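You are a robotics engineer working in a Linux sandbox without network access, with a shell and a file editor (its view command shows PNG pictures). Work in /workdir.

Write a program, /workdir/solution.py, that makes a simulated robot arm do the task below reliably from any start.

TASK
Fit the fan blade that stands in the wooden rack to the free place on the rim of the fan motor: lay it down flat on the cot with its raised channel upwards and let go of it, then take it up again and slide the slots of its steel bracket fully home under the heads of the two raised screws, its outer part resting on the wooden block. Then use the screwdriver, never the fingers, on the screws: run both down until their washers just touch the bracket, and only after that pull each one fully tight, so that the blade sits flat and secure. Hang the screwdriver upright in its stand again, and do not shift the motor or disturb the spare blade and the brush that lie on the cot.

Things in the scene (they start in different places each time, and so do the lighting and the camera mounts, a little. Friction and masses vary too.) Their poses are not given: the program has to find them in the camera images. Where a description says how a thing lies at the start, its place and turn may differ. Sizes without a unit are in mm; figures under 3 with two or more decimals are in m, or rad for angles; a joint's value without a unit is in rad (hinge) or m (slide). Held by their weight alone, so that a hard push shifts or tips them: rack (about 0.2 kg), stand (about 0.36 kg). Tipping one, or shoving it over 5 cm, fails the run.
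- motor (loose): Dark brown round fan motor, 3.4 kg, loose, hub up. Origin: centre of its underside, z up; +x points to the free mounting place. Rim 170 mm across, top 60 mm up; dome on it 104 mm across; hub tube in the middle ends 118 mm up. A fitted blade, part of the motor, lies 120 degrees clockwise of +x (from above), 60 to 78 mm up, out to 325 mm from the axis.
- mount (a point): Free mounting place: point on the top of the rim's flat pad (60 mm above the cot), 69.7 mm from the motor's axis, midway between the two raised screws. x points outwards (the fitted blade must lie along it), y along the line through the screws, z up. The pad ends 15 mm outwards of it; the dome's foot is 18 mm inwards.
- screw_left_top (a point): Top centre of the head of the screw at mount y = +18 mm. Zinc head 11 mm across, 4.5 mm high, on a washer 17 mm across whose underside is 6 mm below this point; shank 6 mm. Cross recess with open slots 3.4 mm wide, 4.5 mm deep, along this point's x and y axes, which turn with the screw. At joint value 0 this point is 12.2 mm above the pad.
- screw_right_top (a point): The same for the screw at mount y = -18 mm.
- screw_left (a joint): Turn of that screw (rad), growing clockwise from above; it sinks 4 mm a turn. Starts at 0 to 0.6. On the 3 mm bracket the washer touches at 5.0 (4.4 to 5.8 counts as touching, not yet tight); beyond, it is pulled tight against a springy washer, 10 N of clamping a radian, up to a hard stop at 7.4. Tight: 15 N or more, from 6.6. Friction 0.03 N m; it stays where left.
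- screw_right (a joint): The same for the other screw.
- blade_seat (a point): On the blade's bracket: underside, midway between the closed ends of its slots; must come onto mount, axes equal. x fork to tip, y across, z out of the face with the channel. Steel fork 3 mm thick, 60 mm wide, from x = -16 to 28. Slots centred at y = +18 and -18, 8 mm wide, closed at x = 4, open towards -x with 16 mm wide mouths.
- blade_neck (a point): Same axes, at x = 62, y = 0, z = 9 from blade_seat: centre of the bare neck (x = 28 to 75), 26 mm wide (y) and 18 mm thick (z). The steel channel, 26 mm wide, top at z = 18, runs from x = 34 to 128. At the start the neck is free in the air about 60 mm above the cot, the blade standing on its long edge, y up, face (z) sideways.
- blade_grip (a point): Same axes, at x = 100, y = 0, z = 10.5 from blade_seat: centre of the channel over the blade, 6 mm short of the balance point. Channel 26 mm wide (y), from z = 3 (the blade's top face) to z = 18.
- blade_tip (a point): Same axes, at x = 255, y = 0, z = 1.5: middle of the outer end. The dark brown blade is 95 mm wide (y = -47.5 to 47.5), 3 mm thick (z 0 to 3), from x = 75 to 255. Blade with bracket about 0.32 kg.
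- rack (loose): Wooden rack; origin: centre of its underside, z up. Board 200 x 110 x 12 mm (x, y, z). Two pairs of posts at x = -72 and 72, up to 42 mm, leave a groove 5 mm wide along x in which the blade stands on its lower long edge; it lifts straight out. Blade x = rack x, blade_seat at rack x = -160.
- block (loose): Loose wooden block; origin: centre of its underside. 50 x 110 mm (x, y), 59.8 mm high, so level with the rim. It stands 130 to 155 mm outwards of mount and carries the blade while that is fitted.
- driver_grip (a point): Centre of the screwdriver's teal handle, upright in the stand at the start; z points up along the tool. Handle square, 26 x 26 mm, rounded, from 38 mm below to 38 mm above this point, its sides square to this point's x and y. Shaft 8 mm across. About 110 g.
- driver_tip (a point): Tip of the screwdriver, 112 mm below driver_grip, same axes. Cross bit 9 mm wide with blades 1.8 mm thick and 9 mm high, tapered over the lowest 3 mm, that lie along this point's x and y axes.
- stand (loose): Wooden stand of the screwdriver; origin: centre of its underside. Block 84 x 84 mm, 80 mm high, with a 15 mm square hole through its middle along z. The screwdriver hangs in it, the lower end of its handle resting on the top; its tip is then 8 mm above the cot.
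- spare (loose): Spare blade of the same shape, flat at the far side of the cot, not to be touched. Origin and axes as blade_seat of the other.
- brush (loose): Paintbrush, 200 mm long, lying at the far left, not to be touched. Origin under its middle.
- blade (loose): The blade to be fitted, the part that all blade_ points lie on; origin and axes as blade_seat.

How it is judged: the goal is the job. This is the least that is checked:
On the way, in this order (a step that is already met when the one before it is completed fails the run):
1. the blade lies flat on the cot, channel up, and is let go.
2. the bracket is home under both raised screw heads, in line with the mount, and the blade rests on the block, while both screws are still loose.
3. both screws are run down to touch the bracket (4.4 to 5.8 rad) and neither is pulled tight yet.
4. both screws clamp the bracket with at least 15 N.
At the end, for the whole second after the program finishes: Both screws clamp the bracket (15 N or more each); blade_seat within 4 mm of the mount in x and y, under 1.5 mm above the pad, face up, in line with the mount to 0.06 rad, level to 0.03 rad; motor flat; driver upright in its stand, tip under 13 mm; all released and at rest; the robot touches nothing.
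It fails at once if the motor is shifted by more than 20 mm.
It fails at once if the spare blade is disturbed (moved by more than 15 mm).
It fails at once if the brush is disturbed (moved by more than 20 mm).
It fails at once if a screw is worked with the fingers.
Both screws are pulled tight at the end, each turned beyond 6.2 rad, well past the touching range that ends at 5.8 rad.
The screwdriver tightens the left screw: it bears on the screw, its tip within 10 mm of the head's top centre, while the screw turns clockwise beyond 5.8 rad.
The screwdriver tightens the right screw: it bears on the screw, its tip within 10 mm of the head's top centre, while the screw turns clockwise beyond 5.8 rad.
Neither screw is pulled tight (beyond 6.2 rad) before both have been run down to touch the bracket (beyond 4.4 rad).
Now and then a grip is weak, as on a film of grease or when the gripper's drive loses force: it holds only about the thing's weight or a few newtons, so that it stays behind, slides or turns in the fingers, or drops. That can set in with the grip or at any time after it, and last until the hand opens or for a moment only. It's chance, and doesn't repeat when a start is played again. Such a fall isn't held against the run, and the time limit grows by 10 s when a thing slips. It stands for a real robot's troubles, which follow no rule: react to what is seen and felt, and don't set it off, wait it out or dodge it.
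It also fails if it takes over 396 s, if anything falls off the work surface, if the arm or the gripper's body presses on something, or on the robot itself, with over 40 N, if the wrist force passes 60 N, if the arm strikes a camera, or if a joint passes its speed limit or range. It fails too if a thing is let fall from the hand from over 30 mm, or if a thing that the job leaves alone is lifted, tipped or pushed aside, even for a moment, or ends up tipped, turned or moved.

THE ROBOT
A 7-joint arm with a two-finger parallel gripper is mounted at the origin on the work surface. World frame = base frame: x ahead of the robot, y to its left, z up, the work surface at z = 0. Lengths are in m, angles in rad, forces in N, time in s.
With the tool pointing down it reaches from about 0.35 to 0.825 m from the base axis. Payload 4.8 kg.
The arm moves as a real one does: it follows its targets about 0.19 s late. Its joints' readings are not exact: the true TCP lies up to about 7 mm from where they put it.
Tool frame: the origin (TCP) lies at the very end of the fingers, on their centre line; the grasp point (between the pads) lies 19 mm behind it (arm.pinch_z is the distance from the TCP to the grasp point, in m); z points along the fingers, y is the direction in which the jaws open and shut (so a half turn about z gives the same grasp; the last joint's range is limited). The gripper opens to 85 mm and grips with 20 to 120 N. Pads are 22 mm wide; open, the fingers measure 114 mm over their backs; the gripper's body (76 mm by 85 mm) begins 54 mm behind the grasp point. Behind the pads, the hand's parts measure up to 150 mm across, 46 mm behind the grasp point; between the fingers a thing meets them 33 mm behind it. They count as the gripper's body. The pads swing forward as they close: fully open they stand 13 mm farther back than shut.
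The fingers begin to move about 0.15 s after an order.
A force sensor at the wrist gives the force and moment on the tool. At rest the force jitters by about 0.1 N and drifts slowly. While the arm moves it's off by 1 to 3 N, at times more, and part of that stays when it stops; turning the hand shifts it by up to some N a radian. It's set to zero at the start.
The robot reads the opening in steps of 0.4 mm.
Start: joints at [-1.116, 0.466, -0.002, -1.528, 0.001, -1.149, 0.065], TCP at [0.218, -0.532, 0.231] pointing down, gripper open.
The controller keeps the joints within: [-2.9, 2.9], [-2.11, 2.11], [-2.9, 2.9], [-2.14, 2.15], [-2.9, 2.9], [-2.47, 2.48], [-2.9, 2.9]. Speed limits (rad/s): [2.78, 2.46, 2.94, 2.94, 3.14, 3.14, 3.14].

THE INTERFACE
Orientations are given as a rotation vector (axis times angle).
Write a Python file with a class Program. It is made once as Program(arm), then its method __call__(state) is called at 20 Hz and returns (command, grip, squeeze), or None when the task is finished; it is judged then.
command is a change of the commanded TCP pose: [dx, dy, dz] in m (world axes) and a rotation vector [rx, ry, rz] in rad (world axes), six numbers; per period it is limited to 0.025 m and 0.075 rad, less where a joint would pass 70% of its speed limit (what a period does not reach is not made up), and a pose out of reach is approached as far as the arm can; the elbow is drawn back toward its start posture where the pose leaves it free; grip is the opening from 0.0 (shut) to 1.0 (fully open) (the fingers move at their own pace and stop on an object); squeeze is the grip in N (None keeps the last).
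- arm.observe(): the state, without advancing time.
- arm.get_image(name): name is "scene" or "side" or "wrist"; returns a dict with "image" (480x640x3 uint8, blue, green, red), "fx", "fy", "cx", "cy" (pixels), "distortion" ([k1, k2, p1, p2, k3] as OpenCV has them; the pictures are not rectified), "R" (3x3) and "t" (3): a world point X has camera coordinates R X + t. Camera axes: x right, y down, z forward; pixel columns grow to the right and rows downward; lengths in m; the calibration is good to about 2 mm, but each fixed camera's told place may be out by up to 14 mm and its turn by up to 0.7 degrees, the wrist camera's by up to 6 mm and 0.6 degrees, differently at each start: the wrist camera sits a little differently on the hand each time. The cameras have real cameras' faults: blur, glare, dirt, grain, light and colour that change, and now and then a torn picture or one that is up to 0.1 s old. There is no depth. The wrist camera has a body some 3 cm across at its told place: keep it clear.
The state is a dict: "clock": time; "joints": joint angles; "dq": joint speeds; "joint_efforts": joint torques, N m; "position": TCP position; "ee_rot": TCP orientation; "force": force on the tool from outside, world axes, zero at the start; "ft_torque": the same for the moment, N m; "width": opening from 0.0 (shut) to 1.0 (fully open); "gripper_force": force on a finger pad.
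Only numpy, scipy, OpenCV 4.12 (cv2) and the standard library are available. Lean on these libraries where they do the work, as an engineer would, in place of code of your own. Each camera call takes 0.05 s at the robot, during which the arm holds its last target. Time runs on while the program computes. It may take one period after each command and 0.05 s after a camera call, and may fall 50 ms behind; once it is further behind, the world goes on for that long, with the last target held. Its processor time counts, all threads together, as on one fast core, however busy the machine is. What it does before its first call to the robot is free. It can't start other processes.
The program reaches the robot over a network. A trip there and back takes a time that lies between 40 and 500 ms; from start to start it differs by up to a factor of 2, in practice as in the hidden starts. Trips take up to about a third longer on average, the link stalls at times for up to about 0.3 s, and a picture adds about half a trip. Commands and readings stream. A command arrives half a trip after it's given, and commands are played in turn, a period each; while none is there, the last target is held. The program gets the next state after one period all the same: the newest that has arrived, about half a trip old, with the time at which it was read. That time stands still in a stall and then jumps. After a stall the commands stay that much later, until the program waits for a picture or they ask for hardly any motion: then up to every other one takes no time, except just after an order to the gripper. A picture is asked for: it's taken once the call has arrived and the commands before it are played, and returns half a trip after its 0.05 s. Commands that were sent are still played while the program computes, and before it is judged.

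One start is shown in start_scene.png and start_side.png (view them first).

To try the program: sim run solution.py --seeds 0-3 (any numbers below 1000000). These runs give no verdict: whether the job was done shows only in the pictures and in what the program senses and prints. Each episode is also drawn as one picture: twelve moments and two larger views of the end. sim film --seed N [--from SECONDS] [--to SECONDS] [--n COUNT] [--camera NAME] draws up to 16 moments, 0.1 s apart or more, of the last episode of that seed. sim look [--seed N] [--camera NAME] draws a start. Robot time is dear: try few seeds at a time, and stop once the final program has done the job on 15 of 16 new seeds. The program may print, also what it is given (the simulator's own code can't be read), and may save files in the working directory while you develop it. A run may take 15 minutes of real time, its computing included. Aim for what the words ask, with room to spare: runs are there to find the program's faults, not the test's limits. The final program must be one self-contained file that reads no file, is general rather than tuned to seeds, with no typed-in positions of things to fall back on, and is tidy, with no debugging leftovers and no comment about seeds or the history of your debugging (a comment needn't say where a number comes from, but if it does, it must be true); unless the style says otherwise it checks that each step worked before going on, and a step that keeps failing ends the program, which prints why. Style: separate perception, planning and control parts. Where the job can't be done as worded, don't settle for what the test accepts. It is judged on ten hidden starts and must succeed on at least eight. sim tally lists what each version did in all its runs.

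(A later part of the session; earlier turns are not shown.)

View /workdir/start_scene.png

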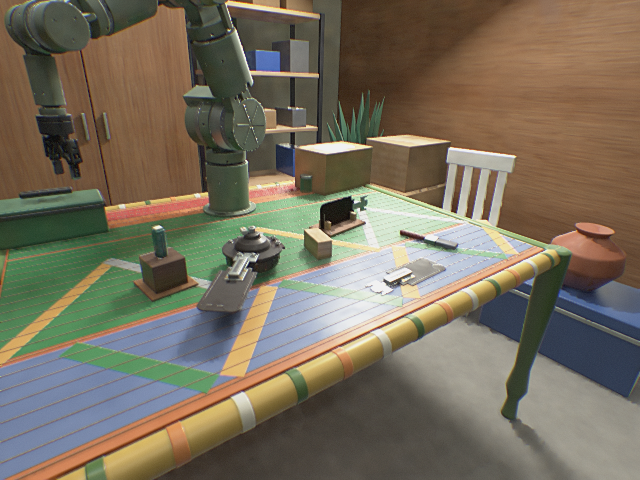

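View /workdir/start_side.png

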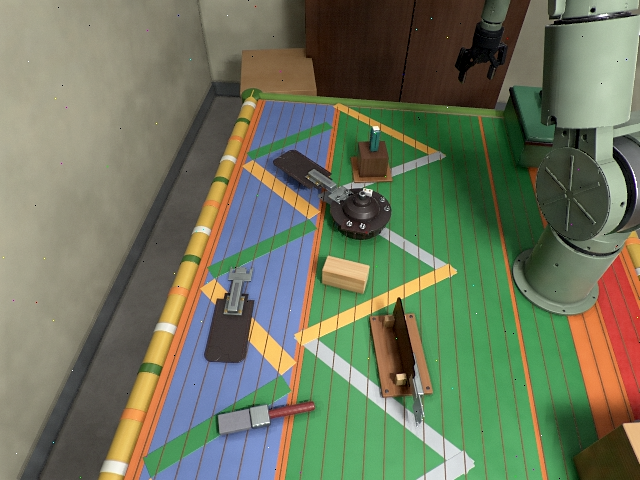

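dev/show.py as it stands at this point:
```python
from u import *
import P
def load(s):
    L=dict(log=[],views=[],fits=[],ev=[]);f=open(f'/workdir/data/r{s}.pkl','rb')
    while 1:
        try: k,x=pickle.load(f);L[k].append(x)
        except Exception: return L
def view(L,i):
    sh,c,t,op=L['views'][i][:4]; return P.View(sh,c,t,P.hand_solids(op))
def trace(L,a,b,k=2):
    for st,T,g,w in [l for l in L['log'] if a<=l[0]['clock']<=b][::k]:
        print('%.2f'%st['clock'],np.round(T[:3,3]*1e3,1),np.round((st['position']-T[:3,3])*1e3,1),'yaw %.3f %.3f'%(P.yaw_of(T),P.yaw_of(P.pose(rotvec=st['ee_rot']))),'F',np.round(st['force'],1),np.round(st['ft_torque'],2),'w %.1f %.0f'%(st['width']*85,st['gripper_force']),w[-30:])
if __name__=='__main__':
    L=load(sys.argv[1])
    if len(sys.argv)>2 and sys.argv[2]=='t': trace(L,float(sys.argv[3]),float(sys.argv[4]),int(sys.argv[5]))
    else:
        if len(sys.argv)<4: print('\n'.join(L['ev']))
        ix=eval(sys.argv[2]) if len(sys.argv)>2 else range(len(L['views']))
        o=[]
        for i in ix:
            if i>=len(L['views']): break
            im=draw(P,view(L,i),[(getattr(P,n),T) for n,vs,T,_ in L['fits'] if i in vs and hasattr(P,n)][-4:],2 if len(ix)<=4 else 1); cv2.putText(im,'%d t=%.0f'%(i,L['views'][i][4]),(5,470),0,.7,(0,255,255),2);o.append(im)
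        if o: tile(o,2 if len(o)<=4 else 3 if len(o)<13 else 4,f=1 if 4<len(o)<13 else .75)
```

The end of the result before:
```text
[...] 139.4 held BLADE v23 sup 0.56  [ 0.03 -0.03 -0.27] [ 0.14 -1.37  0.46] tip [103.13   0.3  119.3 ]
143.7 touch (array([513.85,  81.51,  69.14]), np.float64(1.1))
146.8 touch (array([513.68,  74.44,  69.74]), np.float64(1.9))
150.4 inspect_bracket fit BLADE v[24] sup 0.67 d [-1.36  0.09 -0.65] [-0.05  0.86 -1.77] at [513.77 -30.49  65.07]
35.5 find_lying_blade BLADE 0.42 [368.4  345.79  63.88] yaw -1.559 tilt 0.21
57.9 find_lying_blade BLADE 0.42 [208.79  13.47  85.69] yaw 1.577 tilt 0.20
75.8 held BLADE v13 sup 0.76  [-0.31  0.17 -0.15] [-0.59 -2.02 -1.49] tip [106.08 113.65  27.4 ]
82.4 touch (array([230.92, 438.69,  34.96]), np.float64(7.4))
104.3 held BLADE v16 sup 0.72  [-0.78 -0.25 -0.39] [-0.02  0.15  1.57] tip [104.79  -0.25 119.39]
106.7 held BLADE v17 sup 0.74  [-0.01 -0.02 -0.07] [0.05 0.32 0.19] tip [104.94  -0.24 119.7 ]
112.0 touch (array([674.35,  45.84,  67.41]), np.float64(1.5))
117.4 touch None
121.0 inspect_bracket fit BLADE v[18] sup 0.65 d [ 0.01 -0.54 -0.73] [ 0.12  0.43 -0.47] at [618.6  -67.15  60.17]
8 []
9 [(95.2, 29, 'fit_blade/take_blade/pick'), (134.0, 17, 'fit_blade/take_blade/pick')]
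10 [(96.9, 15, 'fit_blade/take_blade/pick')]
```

```bash
cd /workdir/dev; for s in 8 9 10; do cp ../data/r$s.pkl ../data/rj$s.pkl; done; python3 show.py j10 t 24.8 28.2 2 | cut -c1-115; echo; python3 show.py j10 t 47 50.5 3| cut -c1-115; echo; python3 show.py j9 t 93.6 96.4 2| cut -c1-115; python3 show.py j9 '[14,15,16,17,23,24]' | grep MOTOR;  cp ../pics/a.png ../pics/b.png; python3 show.py j8 '[5,6,7,8,11,12]' q
```

View /workdir/pics/b.png

View /workdir/pics/a.png

```text
24.82 [358.  324.7  84.3] [-0.8 -1.5  0.1] yaw 1.625 1.625 F [ 0.9 -0.5  0.3] [0.01 0.05 0.01] w 29.8 0 de/unrack_b
24.93 [358.  324.7  84.3] [-1.  -1.7 -0.1] yaw 1.625 1.625 F [ 0.9 -0.3  0.1] [0.02 0.06 0.  ] w 29.8 0 de/unrack_b
24.99 [358.  324.7  84.3] [-1.1 -1.8 -0.1] yaw 1.625 1.625 F [ 0.8 -0.4  0. ] [0.01 0.04 0.01] w 29.8 0 de/unrack_b
25.09 [358.  324.7  84.3] [-1.2 -2.  -0.3] yaw 1.625 1.625 F [ 0.8 -0.4  0.3] [-0.01  0.03 -0.  ] w 29.8 0 de/unrac
25.23 [358.  324.7  85. ] [-1.4 -2.2 -1.1] yaw 1.625 1.625 F [ 0.6 -0.3 -0.1] [ 0.02  0.04 -0.  ] w 26.6 0 de/unrac
25.32 [358.  324.7  87. ] [-1.3 -2.1 -3. ] yaw 1.625 1.625 F [ 0.6 -0.6 -0.1] [ 0.01  0.05 -0.  ] w 12.9 0 de/unrac
25.43 [358.  324.7  89.5] [-0.3 -1.  -5. ] yaw 1.625 1.625 F [ 1.  -0.1 -3. ] [ 0.01 -0.   -0.06] w 2.5 25 de/unrac
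25.53 [358.  324.7  91.5] [-0.  -0.5 -6.8] yaw 1.625 1.625 F [ 0.3 -0.5 -2.7] [-0.01  0.16  0.01] w 2.5 25 de/unrac
25.60 [358.  324.7  92.2] [ 0.  -0.5 -7.5] yaw 1.625 1.625 F [ 0.6 -0.6 -2.9] [-0.01  0.16  0.01] w 2.5 25 de/unrac
25.73 [358.  324.7  92.3] [ 0.2 -0.3 -7.5] yaw 1.625 1.625 F [ 0.1 -0.5 -3. ] [-0.03  0.2  -0.02] w 2.5 25 ck_blade
25.83 [358.  324.7  92.3] [ 0.5 -0.1 -7.2] yaw 1.625 1.625 F [ 0.3 -0.4 -2.9] [-0.02  0.21 -0.04] w 2.5 25 ck_blade
25.88 [358.  324.7  92.3] [ 0.7  0.1 -7. ] yaw 1.625 1.625 F [ 0.8 -0.1 -2.9] [ 0.05  0.1  -0.01] w 2.5 25 ck_blade
25.97 [358.  324.7  92.3] [ 0.1 -0.7 -6.6] yaw 1.625 1.625 F [ 0.8 -0.5 -3. ] [-0.01  0.08  0.01] w 2.5 25 ck_blade
26.06 [358.  324.7  92.3] [-0.4 -1.3 -5.6] yaw 1.625 1.625 F [ 1.2 -0.1 -2.9] [ 0.02 -0.06  0.03] w 2.5 25 ck_blade
26.23 [358.  324.7  92.3] [ 0.  -0.7 -1.2] yaw 1.625 1.625 F [ 0.7 -0.5 -2.9] [0.01 0.06 0.01] w 2.5 25 ck_blade/pi
26.27 [358.  324.7  92.3] [ 0.2 -0.4 -0.4] yaw 1.625 1.625 F [ 0.5 -0.6 -2.7] [ 0.02  0.07 -0.  ] w 2.5 25 ck_blade
26.41 [358.  324.7  92.3] [ 0.4 -0.1  1.2] yaw 1.625 1.625 F [ 0.7 -0.6 -2.7] [ 0.01  0.12 -0.  ] w 2.2 28 ck_blade
26.48 [358.  324.7  92.3] [ 0.3 -0.1  1.2] yaw 1.625 1.625 F [ 0.6 -0.7 -3. ] [0.01 0.1  0.01] w 2.2 30 ck_blade/pi
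26.63 [358.  324.7  92.3] [ 0.4 -0.1  1.4] yaw 1.625 1.625 F [ 0.8 -0.5 -3. ] [0.01 0.12 0.02] w 2.2 33 ck_blade/pi
26.71 [358.  324.7  92.4] [ 0.4 -0.1  1.3] yaw 1.625 1.625 F [ 0.6 -0.4 -3.1] [0.   0.15 0.01] w 2.2 38 t_blade/unr
26.82 [358.  324.7  93. ] [ 0.4 -0.1  0.8] yaw 1.625 1.625 F [ 0.4 -0.4 -3. ] [0.01 0.15 0.02] w 2.2 42 t_blade/unr
26.88 [358.  324.7  94.7] [ 0.4 -0.1 -0.9] yaw 1.625 1.625 F [ 0.4 -0.4 -2.9] [-0.01  0.17 -0.01] w 1.8 45 t_blade/
27.02 [358.  324.7  97.9] [ 0.4 -0.  -3.9] yaw 1.625 1.625 F [ 0.1 -0.6 -3.2] [-0.02  0.16  0.01] w 1.8 49 t_blade/
27.11 [358.  324.7 102.4] [ 0.4  0.  -8.4] yaw 1.625 1.625 F [ 0.6 -0.5 -3.1] [-0.01  0.18  0.01] w 1.8 49 t_blade/
27.19 [358.  324.7 107.7] [  0.5   0.  -13.6] yaw 1.625 1.625 F [ 0.5 -0.5 -2.9] [-0.01  0.18  0.02] w 1.8 49 t_bla
27.32 [358.  324.7 113.3] [  0.5  -0.  -19.3] yaw 1.625 1.625 F [ 0.5 -0.3 -2.9] [0.01 0.09 0.01] w 1.8 49 t_blade/
27.43 [358.  324.7 118.8] [  0.3  -0.3 -25.2] yaw 1.625 1.625 F [ 0.6 -0.4 -3. ] [0.   0.07 0.  ] w 1.8 49 t_blade/
27.52 [358.  324.7 124.2] [ -0.   -0.6 -30.4] yaw 1.625 1.625 F [ 0.7 -0.3 -2.7] [0.01 0.06 0.01] w 1.8 49 t_blade/
27.59 [358.  324.7 128.7] [ -0.4  -1.1 -34.6] yaw 1.625 1.625 F [ 0.7 -0.6 -2.7] [0.02 0.07 0.01] w 1.8 49 t_blade/
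27.66 [358.  324.7 131.8] [ -0.8  -1.6 -37.3] yaw 1.625 1.625 F [ 1.2 -0.6 -2.2] [ 0.03 -0.07  0.02] w 2.5 22 t_bla
27.83 [358.  324.7 133.5] [ -1.2  -1.7 -32.3] yaw 1.625 1.625 F [ 0.7 -0.5 -1.1] [0.01 0.08 0.  ] w 2.5 12 t_blade/
27.89 [358.  324.7 134.2] [ -1.   -1.1 -28.9] yaw 1.625 1.625 F [ 0.2 -0.6 -2.2] [-0.01  0.07  0.  ] w 1.4 18 t_bla
27.99 [358.  324.7 134.2] [ -0.5   0.1 -21.4] yaw 1.625 1.625 F [ 0.9 -0.2  0.1] [ 0.    0.05 -0.  ] w 0.0 0 ade/lo
28.12 [358.  324.7 134.2] [ -0.4   0.9 -12.8] yaw 1.625 1.623 F [ 0.9 -0.6  0.2] [0.01 0.04 0.01] w 0.0 0 ade/look_

47.01 [357.1 323.7  84.3] [ 0.2 -0.2  1.2] yaw 1.625 1.625 F [ 0.8 -0.7  0.1] [-0.    0.04  0.01] w 29.8 0 ck_blade
47.17 [357.1 323.7  84.3] [ 0.  -0.1  1.1] yaw 1.625 1.625 F [ 0.8 -0.3 -0. ] [0.01 0.05 0.01] w 29.8 0 de/unrack_b
47.27 [357.1 323.7  84.3] [-0.2 -0.2  0.7] yaw 1.625 1.625 F [ 0.5 -0.4  0.1] [0.02 0.04 0.01] w 29.8 0 de/unrack_b
47.48 [357.1 323.7  84.3] [-0.6 -0.3  0.1] yaw 1.625 1.625 F [ 0.7 -0.5  0.1] [0.01 0.03 0.01] w 29.8 0 de/unrack_b
47.59 [357.1 323.7  84.3] [-0.6 -0.4  0. ] yaw 1.625 1.625 F [ 0.7 -0.2 -0. ] [0.   0.05 0.01] w 29.8 0 de/unrack_b
47.77 [357.1 323.7  85.1] [ 0.2 -1.6 -0.5] yaw 1.625 1.623 F [ 0.6 -0.3  0.3] [-0.01  0.02 -0.01] w 21.6 0 de/unrac
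47.91 [357.1 323.7  88.3] [ 0.4 -1.8 -3.7] yaw 1.625 1.622 F [ 0.5 -0.3  6.2] [ 0.08 -0.12  0.1 ] w 2.5 27 de/unrac
48.02 [357.1 323.7  91.5] [ 0.2 -1.8 -6.9] yaw 1.625 1.623 F [ 1.  -1.1 -0.1] [-0.09 -0.2   0.03] w 2.5 25 de/unrac
48.23 [357.1 323.7  92.3] [-0.4 -1.2 -7.6] yaw 1.625 1.624 F [ 1.4 -0.8 -1.6] [-0.09 -0.13  0.04] w 2.5 25 de/unrac
48.34 [357.1 323.7  92.3] [-0.6 -1.2 -7.6] yaw 1.625 1.624 F [ 1.2 -0.4 -2.4] [ 0.01 -0.07  0.03] w 2.5 25 ck_blade
48.48 [357.1 323.7  92.3] [-0.6 -1.2 -7.5] yaw 1.625 1.624 F [ 0.9 -0.2 -2.5] [ 0.03 -0.04  0.02] w 2.5 25 ck_blade
48.67 [357.1 323.7  92.3] [-1.6 -2.3 -6. ] yaw 1.625 1.624 F [ 0.6 -1.  -2.9] [-0.    0.07 -0.01] w 2.5 25 ck_blade
48.83 [357.1 323.7  92.3] [-0.5 -0.8 -1.6] yaw 1.625 1.624 F [ 0.1 -0.7 -2.8] [ 0.01  0.19 -0.05] w 2.5 25 ck_blade
48.98 [357.1 323.7  92.3] [ 0.  -0.   0.9] yaw 1.625 1.624 F [ 0.3 -0.5 -2.7] [ 0.01  0.2  -0.02] w 2.2 28 ck_blade
49.12 [357.1 323.7  92.3] [ 0.1 -0.1  1.1] yaw 1.625 1.624 F [ 0.1 -0.4 -2.7] [ 0.01  0.2  -0.01] w 2.2 33 ck_blade
49.27 [357.1 323.7  92.4] [ 0.1 -0.1  1.1] yaw 1.625 1.624 F [ 0.4 -0.4 -2.7] [ 0.    0.19 -0.02] w 2.2 40 t_blade/
49.42 [357.1 323.7  93.8] [ 0.2 -0.1 -0.2] yaw 1.625 1.624 F [ 0.1 -0.5 -3. ] [ 0.01  0.19 -0.02] w 1.8 48 t_blade/
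49.56 [357.1 323.7  98.3] [ 0.3 -0.1 -4.7] yaw 1.625 1.624 F [ 0.  -0.7 -1.6] [ 0.01  0.19 -0.02] w 2.5 20 t_blade/
49.71 [357.1 323.7 105.9] [  0.4  -0.1 -12.2] yaw 1.625 1.624 F [ 0.4 -0.7 -1.4] [-0.03  0.19 -0.02] w 2.5 16 t_bla
49.88 [357.1 323.7 114.8] [  0.4  -0.1 -21. ] yaw 1.625 1.624 F [ 0.3 -0.6 -1.4] [-0.05  0.19 -0.02] w 2.5 16 t_bla
50.02 [357.1 323.7 123.5] [  0.   -0.5 -29.5] yaw 1.625 1.625 F [ 0.9  0.  -1.6] [ 0.08  0.06 -0.02] w 2.5 16 t_bla
50.16 [357.1 323.7 130.2] [ -0.8  -1.4 -35.4] yaw 1.625 1.625 F [ 1.  -0.4 -2.1] [ 0.03 -0.01  0.01] w 2.5 17 t_bla
50.33 [357.1 323.7 133.5] [ -1.3  -1.4 -32.3] yaw 1.625 1.624 F [ 0.6 -0.5 -1.5] [-0.01  0.05  0.  ] w 2.2 17 t_bla
50.47 [357.1 323.7 134. ] [ -0.5  -0.1 -22.4] yaw 1.625 1.624 F [0.4 0.  0.4] [-0.    0.05  0.01] w 0.0 0 ade/look_

93.61 [508.5  62.5  65.5] [-0.9 -0.8  5.6] yaw -1.577 -1.576 F [-0.6 -0.3 -0.2] [0.01 0.04 0.01] w 43.8 0 ke_blade/
93.72 [508.5  62.5  65.5] [-0.7 -0.8  2.5] yaw -1.577 -1.576 F [-0.3 -0.7 -0.3] [0.02 0.05 0.01] w 43.8 0 ke_blade/
93.81 [508.5  62.5  65.5] [-0.4 -0.7  1.3] yaw -1.577 -1.577 F [-0.4 -0.3 -0.3] [0.01 0.05 0.01] w 43.8 0 ke_blade/
93.92 [508.5  62.5  65.5] [-0.1 -0.4  0.9] yaw -1.577 -1.577 F [-0.6 -0.2 -0.2] [0.01 0.04 0.  ] w 43.8 0 ke_blade/
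94.02 [508.5  62.5  65.5] [ 0.1 -0.2  0.8] yaw -1.577 -1.578 F [-0.4 -0.3 -0.4] [-0.    0.04 -0.01] w 43.8 0 ke_bla
94.11 [508.5  62.5  65.5] [ 0.  -0.2  0.7] yaw -1.577 -1.578 F [-0.5 -0.3 -0.2] [0.01 0.04 0.02] w 43.8 0 ke_blade/
94.18 [508.5  62.5  65.5] [ 0.1 -0.4  0.6] yaw -1.577 -1.577 F [-0.3 -0.4 -0.3] [0.01 0.04 0.  ] w 43.8 0 lade/take
94.29 [508.5  62.5  65.5] [ 0.  -0.4  0.5] yaw -1.577 -1.577 F [-0.4 -0.5 -0.1] [ 0.01  0.05 -0.01] w 43.8 0 lade/t
94.38 [508.5  62.5  65.5] [-0.  -0.4  0.4] yaw -1.577 -1.577 F [-0.6 -0.3  0. ] [0.02 0.04 0.01] w 43.8 0 lade/take
94.52 [508.5  62.5  65.5] [-0.1 -0.5  0.2] yaw -1.577 -1.577 F [-0.6 -0.5 -0.1] [ 0.02  0.05 -0.  ] w 43.8 0 lade/t
94.60 [508.5  62.6  65.5] [-0.2 -0.6  0.1] yaw -1.577 -1.577 F [-0.6 -0.4 -0.3] [ 0.01  0.04 -0.01] w 43.8 0 lade/t
94.68 [508.5  63.3  65.7] [-0.2 -1.3 -0.1] yaw -1.577 -1.577 F [-0.5 -0.4 -0.2] [ 0.01  0.04 -0.  ] w 37.0 0 lade/t
94.79 [508.5  65.   66. ] [-0.1 -3.1 -0.5] yaw -1.577 -1.577 F [-2.6  2.2 18.9] [0.48 0.39 0.03] w 25.5 23 lade/tak
94.91 [508.5  67.6  66.6] [-0.1 -5.6 -1.1] yaw -1.577 -1.577 F [-5.9  2.  22.8] [0.38 1.04 0.01] w 25.5 23 lade/tak
95.00 [508.5  70.4  67.2] [-0.  -8.5 -1.7] yaw -1.577 -1.577 F [-6.2  1.6 25.2] [0.37 1.02 0.01] w 25.5 23 lade/tak
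95.09 [508.5  73.3  67.8] [  0.  -11.4  -2.3] yaw -1.577 -1.577 F [-7.2  1.  27.4] [ 0.22  1.19 -0.01] w 25.5 24 la
95.21 [508.5  76.2  68.4] [  0.  -14.3  -2.9] yaw -1.577 -1.578 F [-7.5  0.1 27.9] [0.02 1.3  0.01] w 25.5 24 lade/
95.30 [508.6  79.1  69. ] [  0.1 -17.2  -3.5] yaw -1.577 -1.580 F [-6.4 -0.4 27.3] [-0.06  1.11  0.07] w 25.5 24 la
95.40 [508.6  81.9  69.6] [  0.1 -19.9  -4.1] yaw -1.577 -1.583 F [-3.7 -4.5 22.8] [-0.85  0.6   0.11] w 25.5 23 la
95.50 [508.6  84.1  70. ] [  0.1 -20.6  -4.5] yaw -1.577 -1.585 F [ 0.7 -4.3 14. ] [-0.75 -0.17  0.04] w 25.5 22 la
95.61 [508.6  85.2  70.3] [ -0.3 -19.   -4.7] yaw -1.577 -1.585 F [ 2.  -3.4 10.1] [-0.62 -0.27  0.16] w 25.5 22 la
95.70 [508.6  85.6  70.4] [ -0.6 -16.8  -4.8] yaw -1.577 -1.585 F [ 1.1 -2.6  9.5] [-0.48 -0.18  0.15] w 25.5 22 la
95.82 [508.6  85.6  70.4] [ -1.6 -13.1  -4.7] yaw -1.577 -1.585 F [-0.4 -1.5  0.6] [-0.1   0.09  0.01] w 25.5 21 ke
95.88 [508.6  85.6  70.4] [ -2.7 -11.3  -4.6] yaw -1.577 -1.585 F [-0.7 -0.8 -3. ] [ 0.02  0.06 -0.01] w 25.5 20 ke
96.02 [508.6  85.6  70.4] [-4.3 -6.4 -3.6] yaw -1.577 -1.581 F [-1.1 -0.2 -3.5] [0.   0.12 0.  ] w 25.5 20 ke_blade
96.08 [508.6  85.6  70.4] [-3.1 -4.1 -2.2] yaw -1.577 -1.580 F [-0.5  0.2 -3.4] [0.01 0.09 0.  ] w 25.5 21 ke_blade
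96.22 [508.6  85.6  70.4] [-0.5 -1.3  0. ] yaw -1.577 -1.578 F [-0.5 -0.1 -3. ] [0.06 0.06 0.01] w 25.2 24 ke_blade
96.28 [508.6  85.6  70.4] [-0.2 -0.8  0.4] yaw -1.577 -1.577 F [-0.5 -0.4 -3.2] [-0.    0.06  0.01] w 25.2 25 ke_bl
11.6 choose MOTOR 0.72 [ 511.85 -114.18   -1.04] yaw 1.565 tilt 0.00
56.3 see_mount fit MOTOR v[8] sup 0.70 d [-1.59  3.75 -0.85] [-0.   -0.    0.08] at [ 508.09 -115.76   -1.91]
58.6 see_mount fit MOTOR v[9] sup 0.68 d [ 0.19 -0.01  0.11] [ 0.   -0.02 -0.56] at [ 508.1  -115.57   -1.79]
74.3 see_mount fit MOTOR v[10] sup 0.64 d [ 0.39 -0.15 -0.55] [ 0.02  0.06 -2.37] at [ 508.25 -115.18   -2.35]
99.1 see_mount fit MOTOR v[15] sup 0.73 d [-0.43  0.08 -0.01] [ 0.01 -0.01  0.58] at [ 508.18 -115.61   -2.35]
101.5 see_mount fit MOTOR v[16] sup 0.69 d [0.1  0.05 0.41] [ 0.01 -0.01  0.32] at [ 508.13 -115.51   -1.94]
113.8 see_mount fit MOTOR v[17] sup 0.53 d [-2.44 -0.53 -0.02] [-0.03 -0.   -6.85] at [ 508.64 -117.96   -1.95]
137.1 see_mount fit MOTOR v[22] sup 0.61 d [ 0.27 -0.67  0.23] [-0.   -0.   -4.09] at [ 509.31 -117.7    -1.72]
139.4 see_mount fit MOTOR v[23] sup 0.66 d [0.22 0.27 0.28] [-0.02 -0.02 -4.34] at [ 509.04 -117.47   -1.45]
150.4 see_mount fit MOTOR v[24] sup 0.49 d [-1.81 -0.36 -0.43] [-0.02 -0.01 -4.21] at [ 509.36 -119.29   -1.87]
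```

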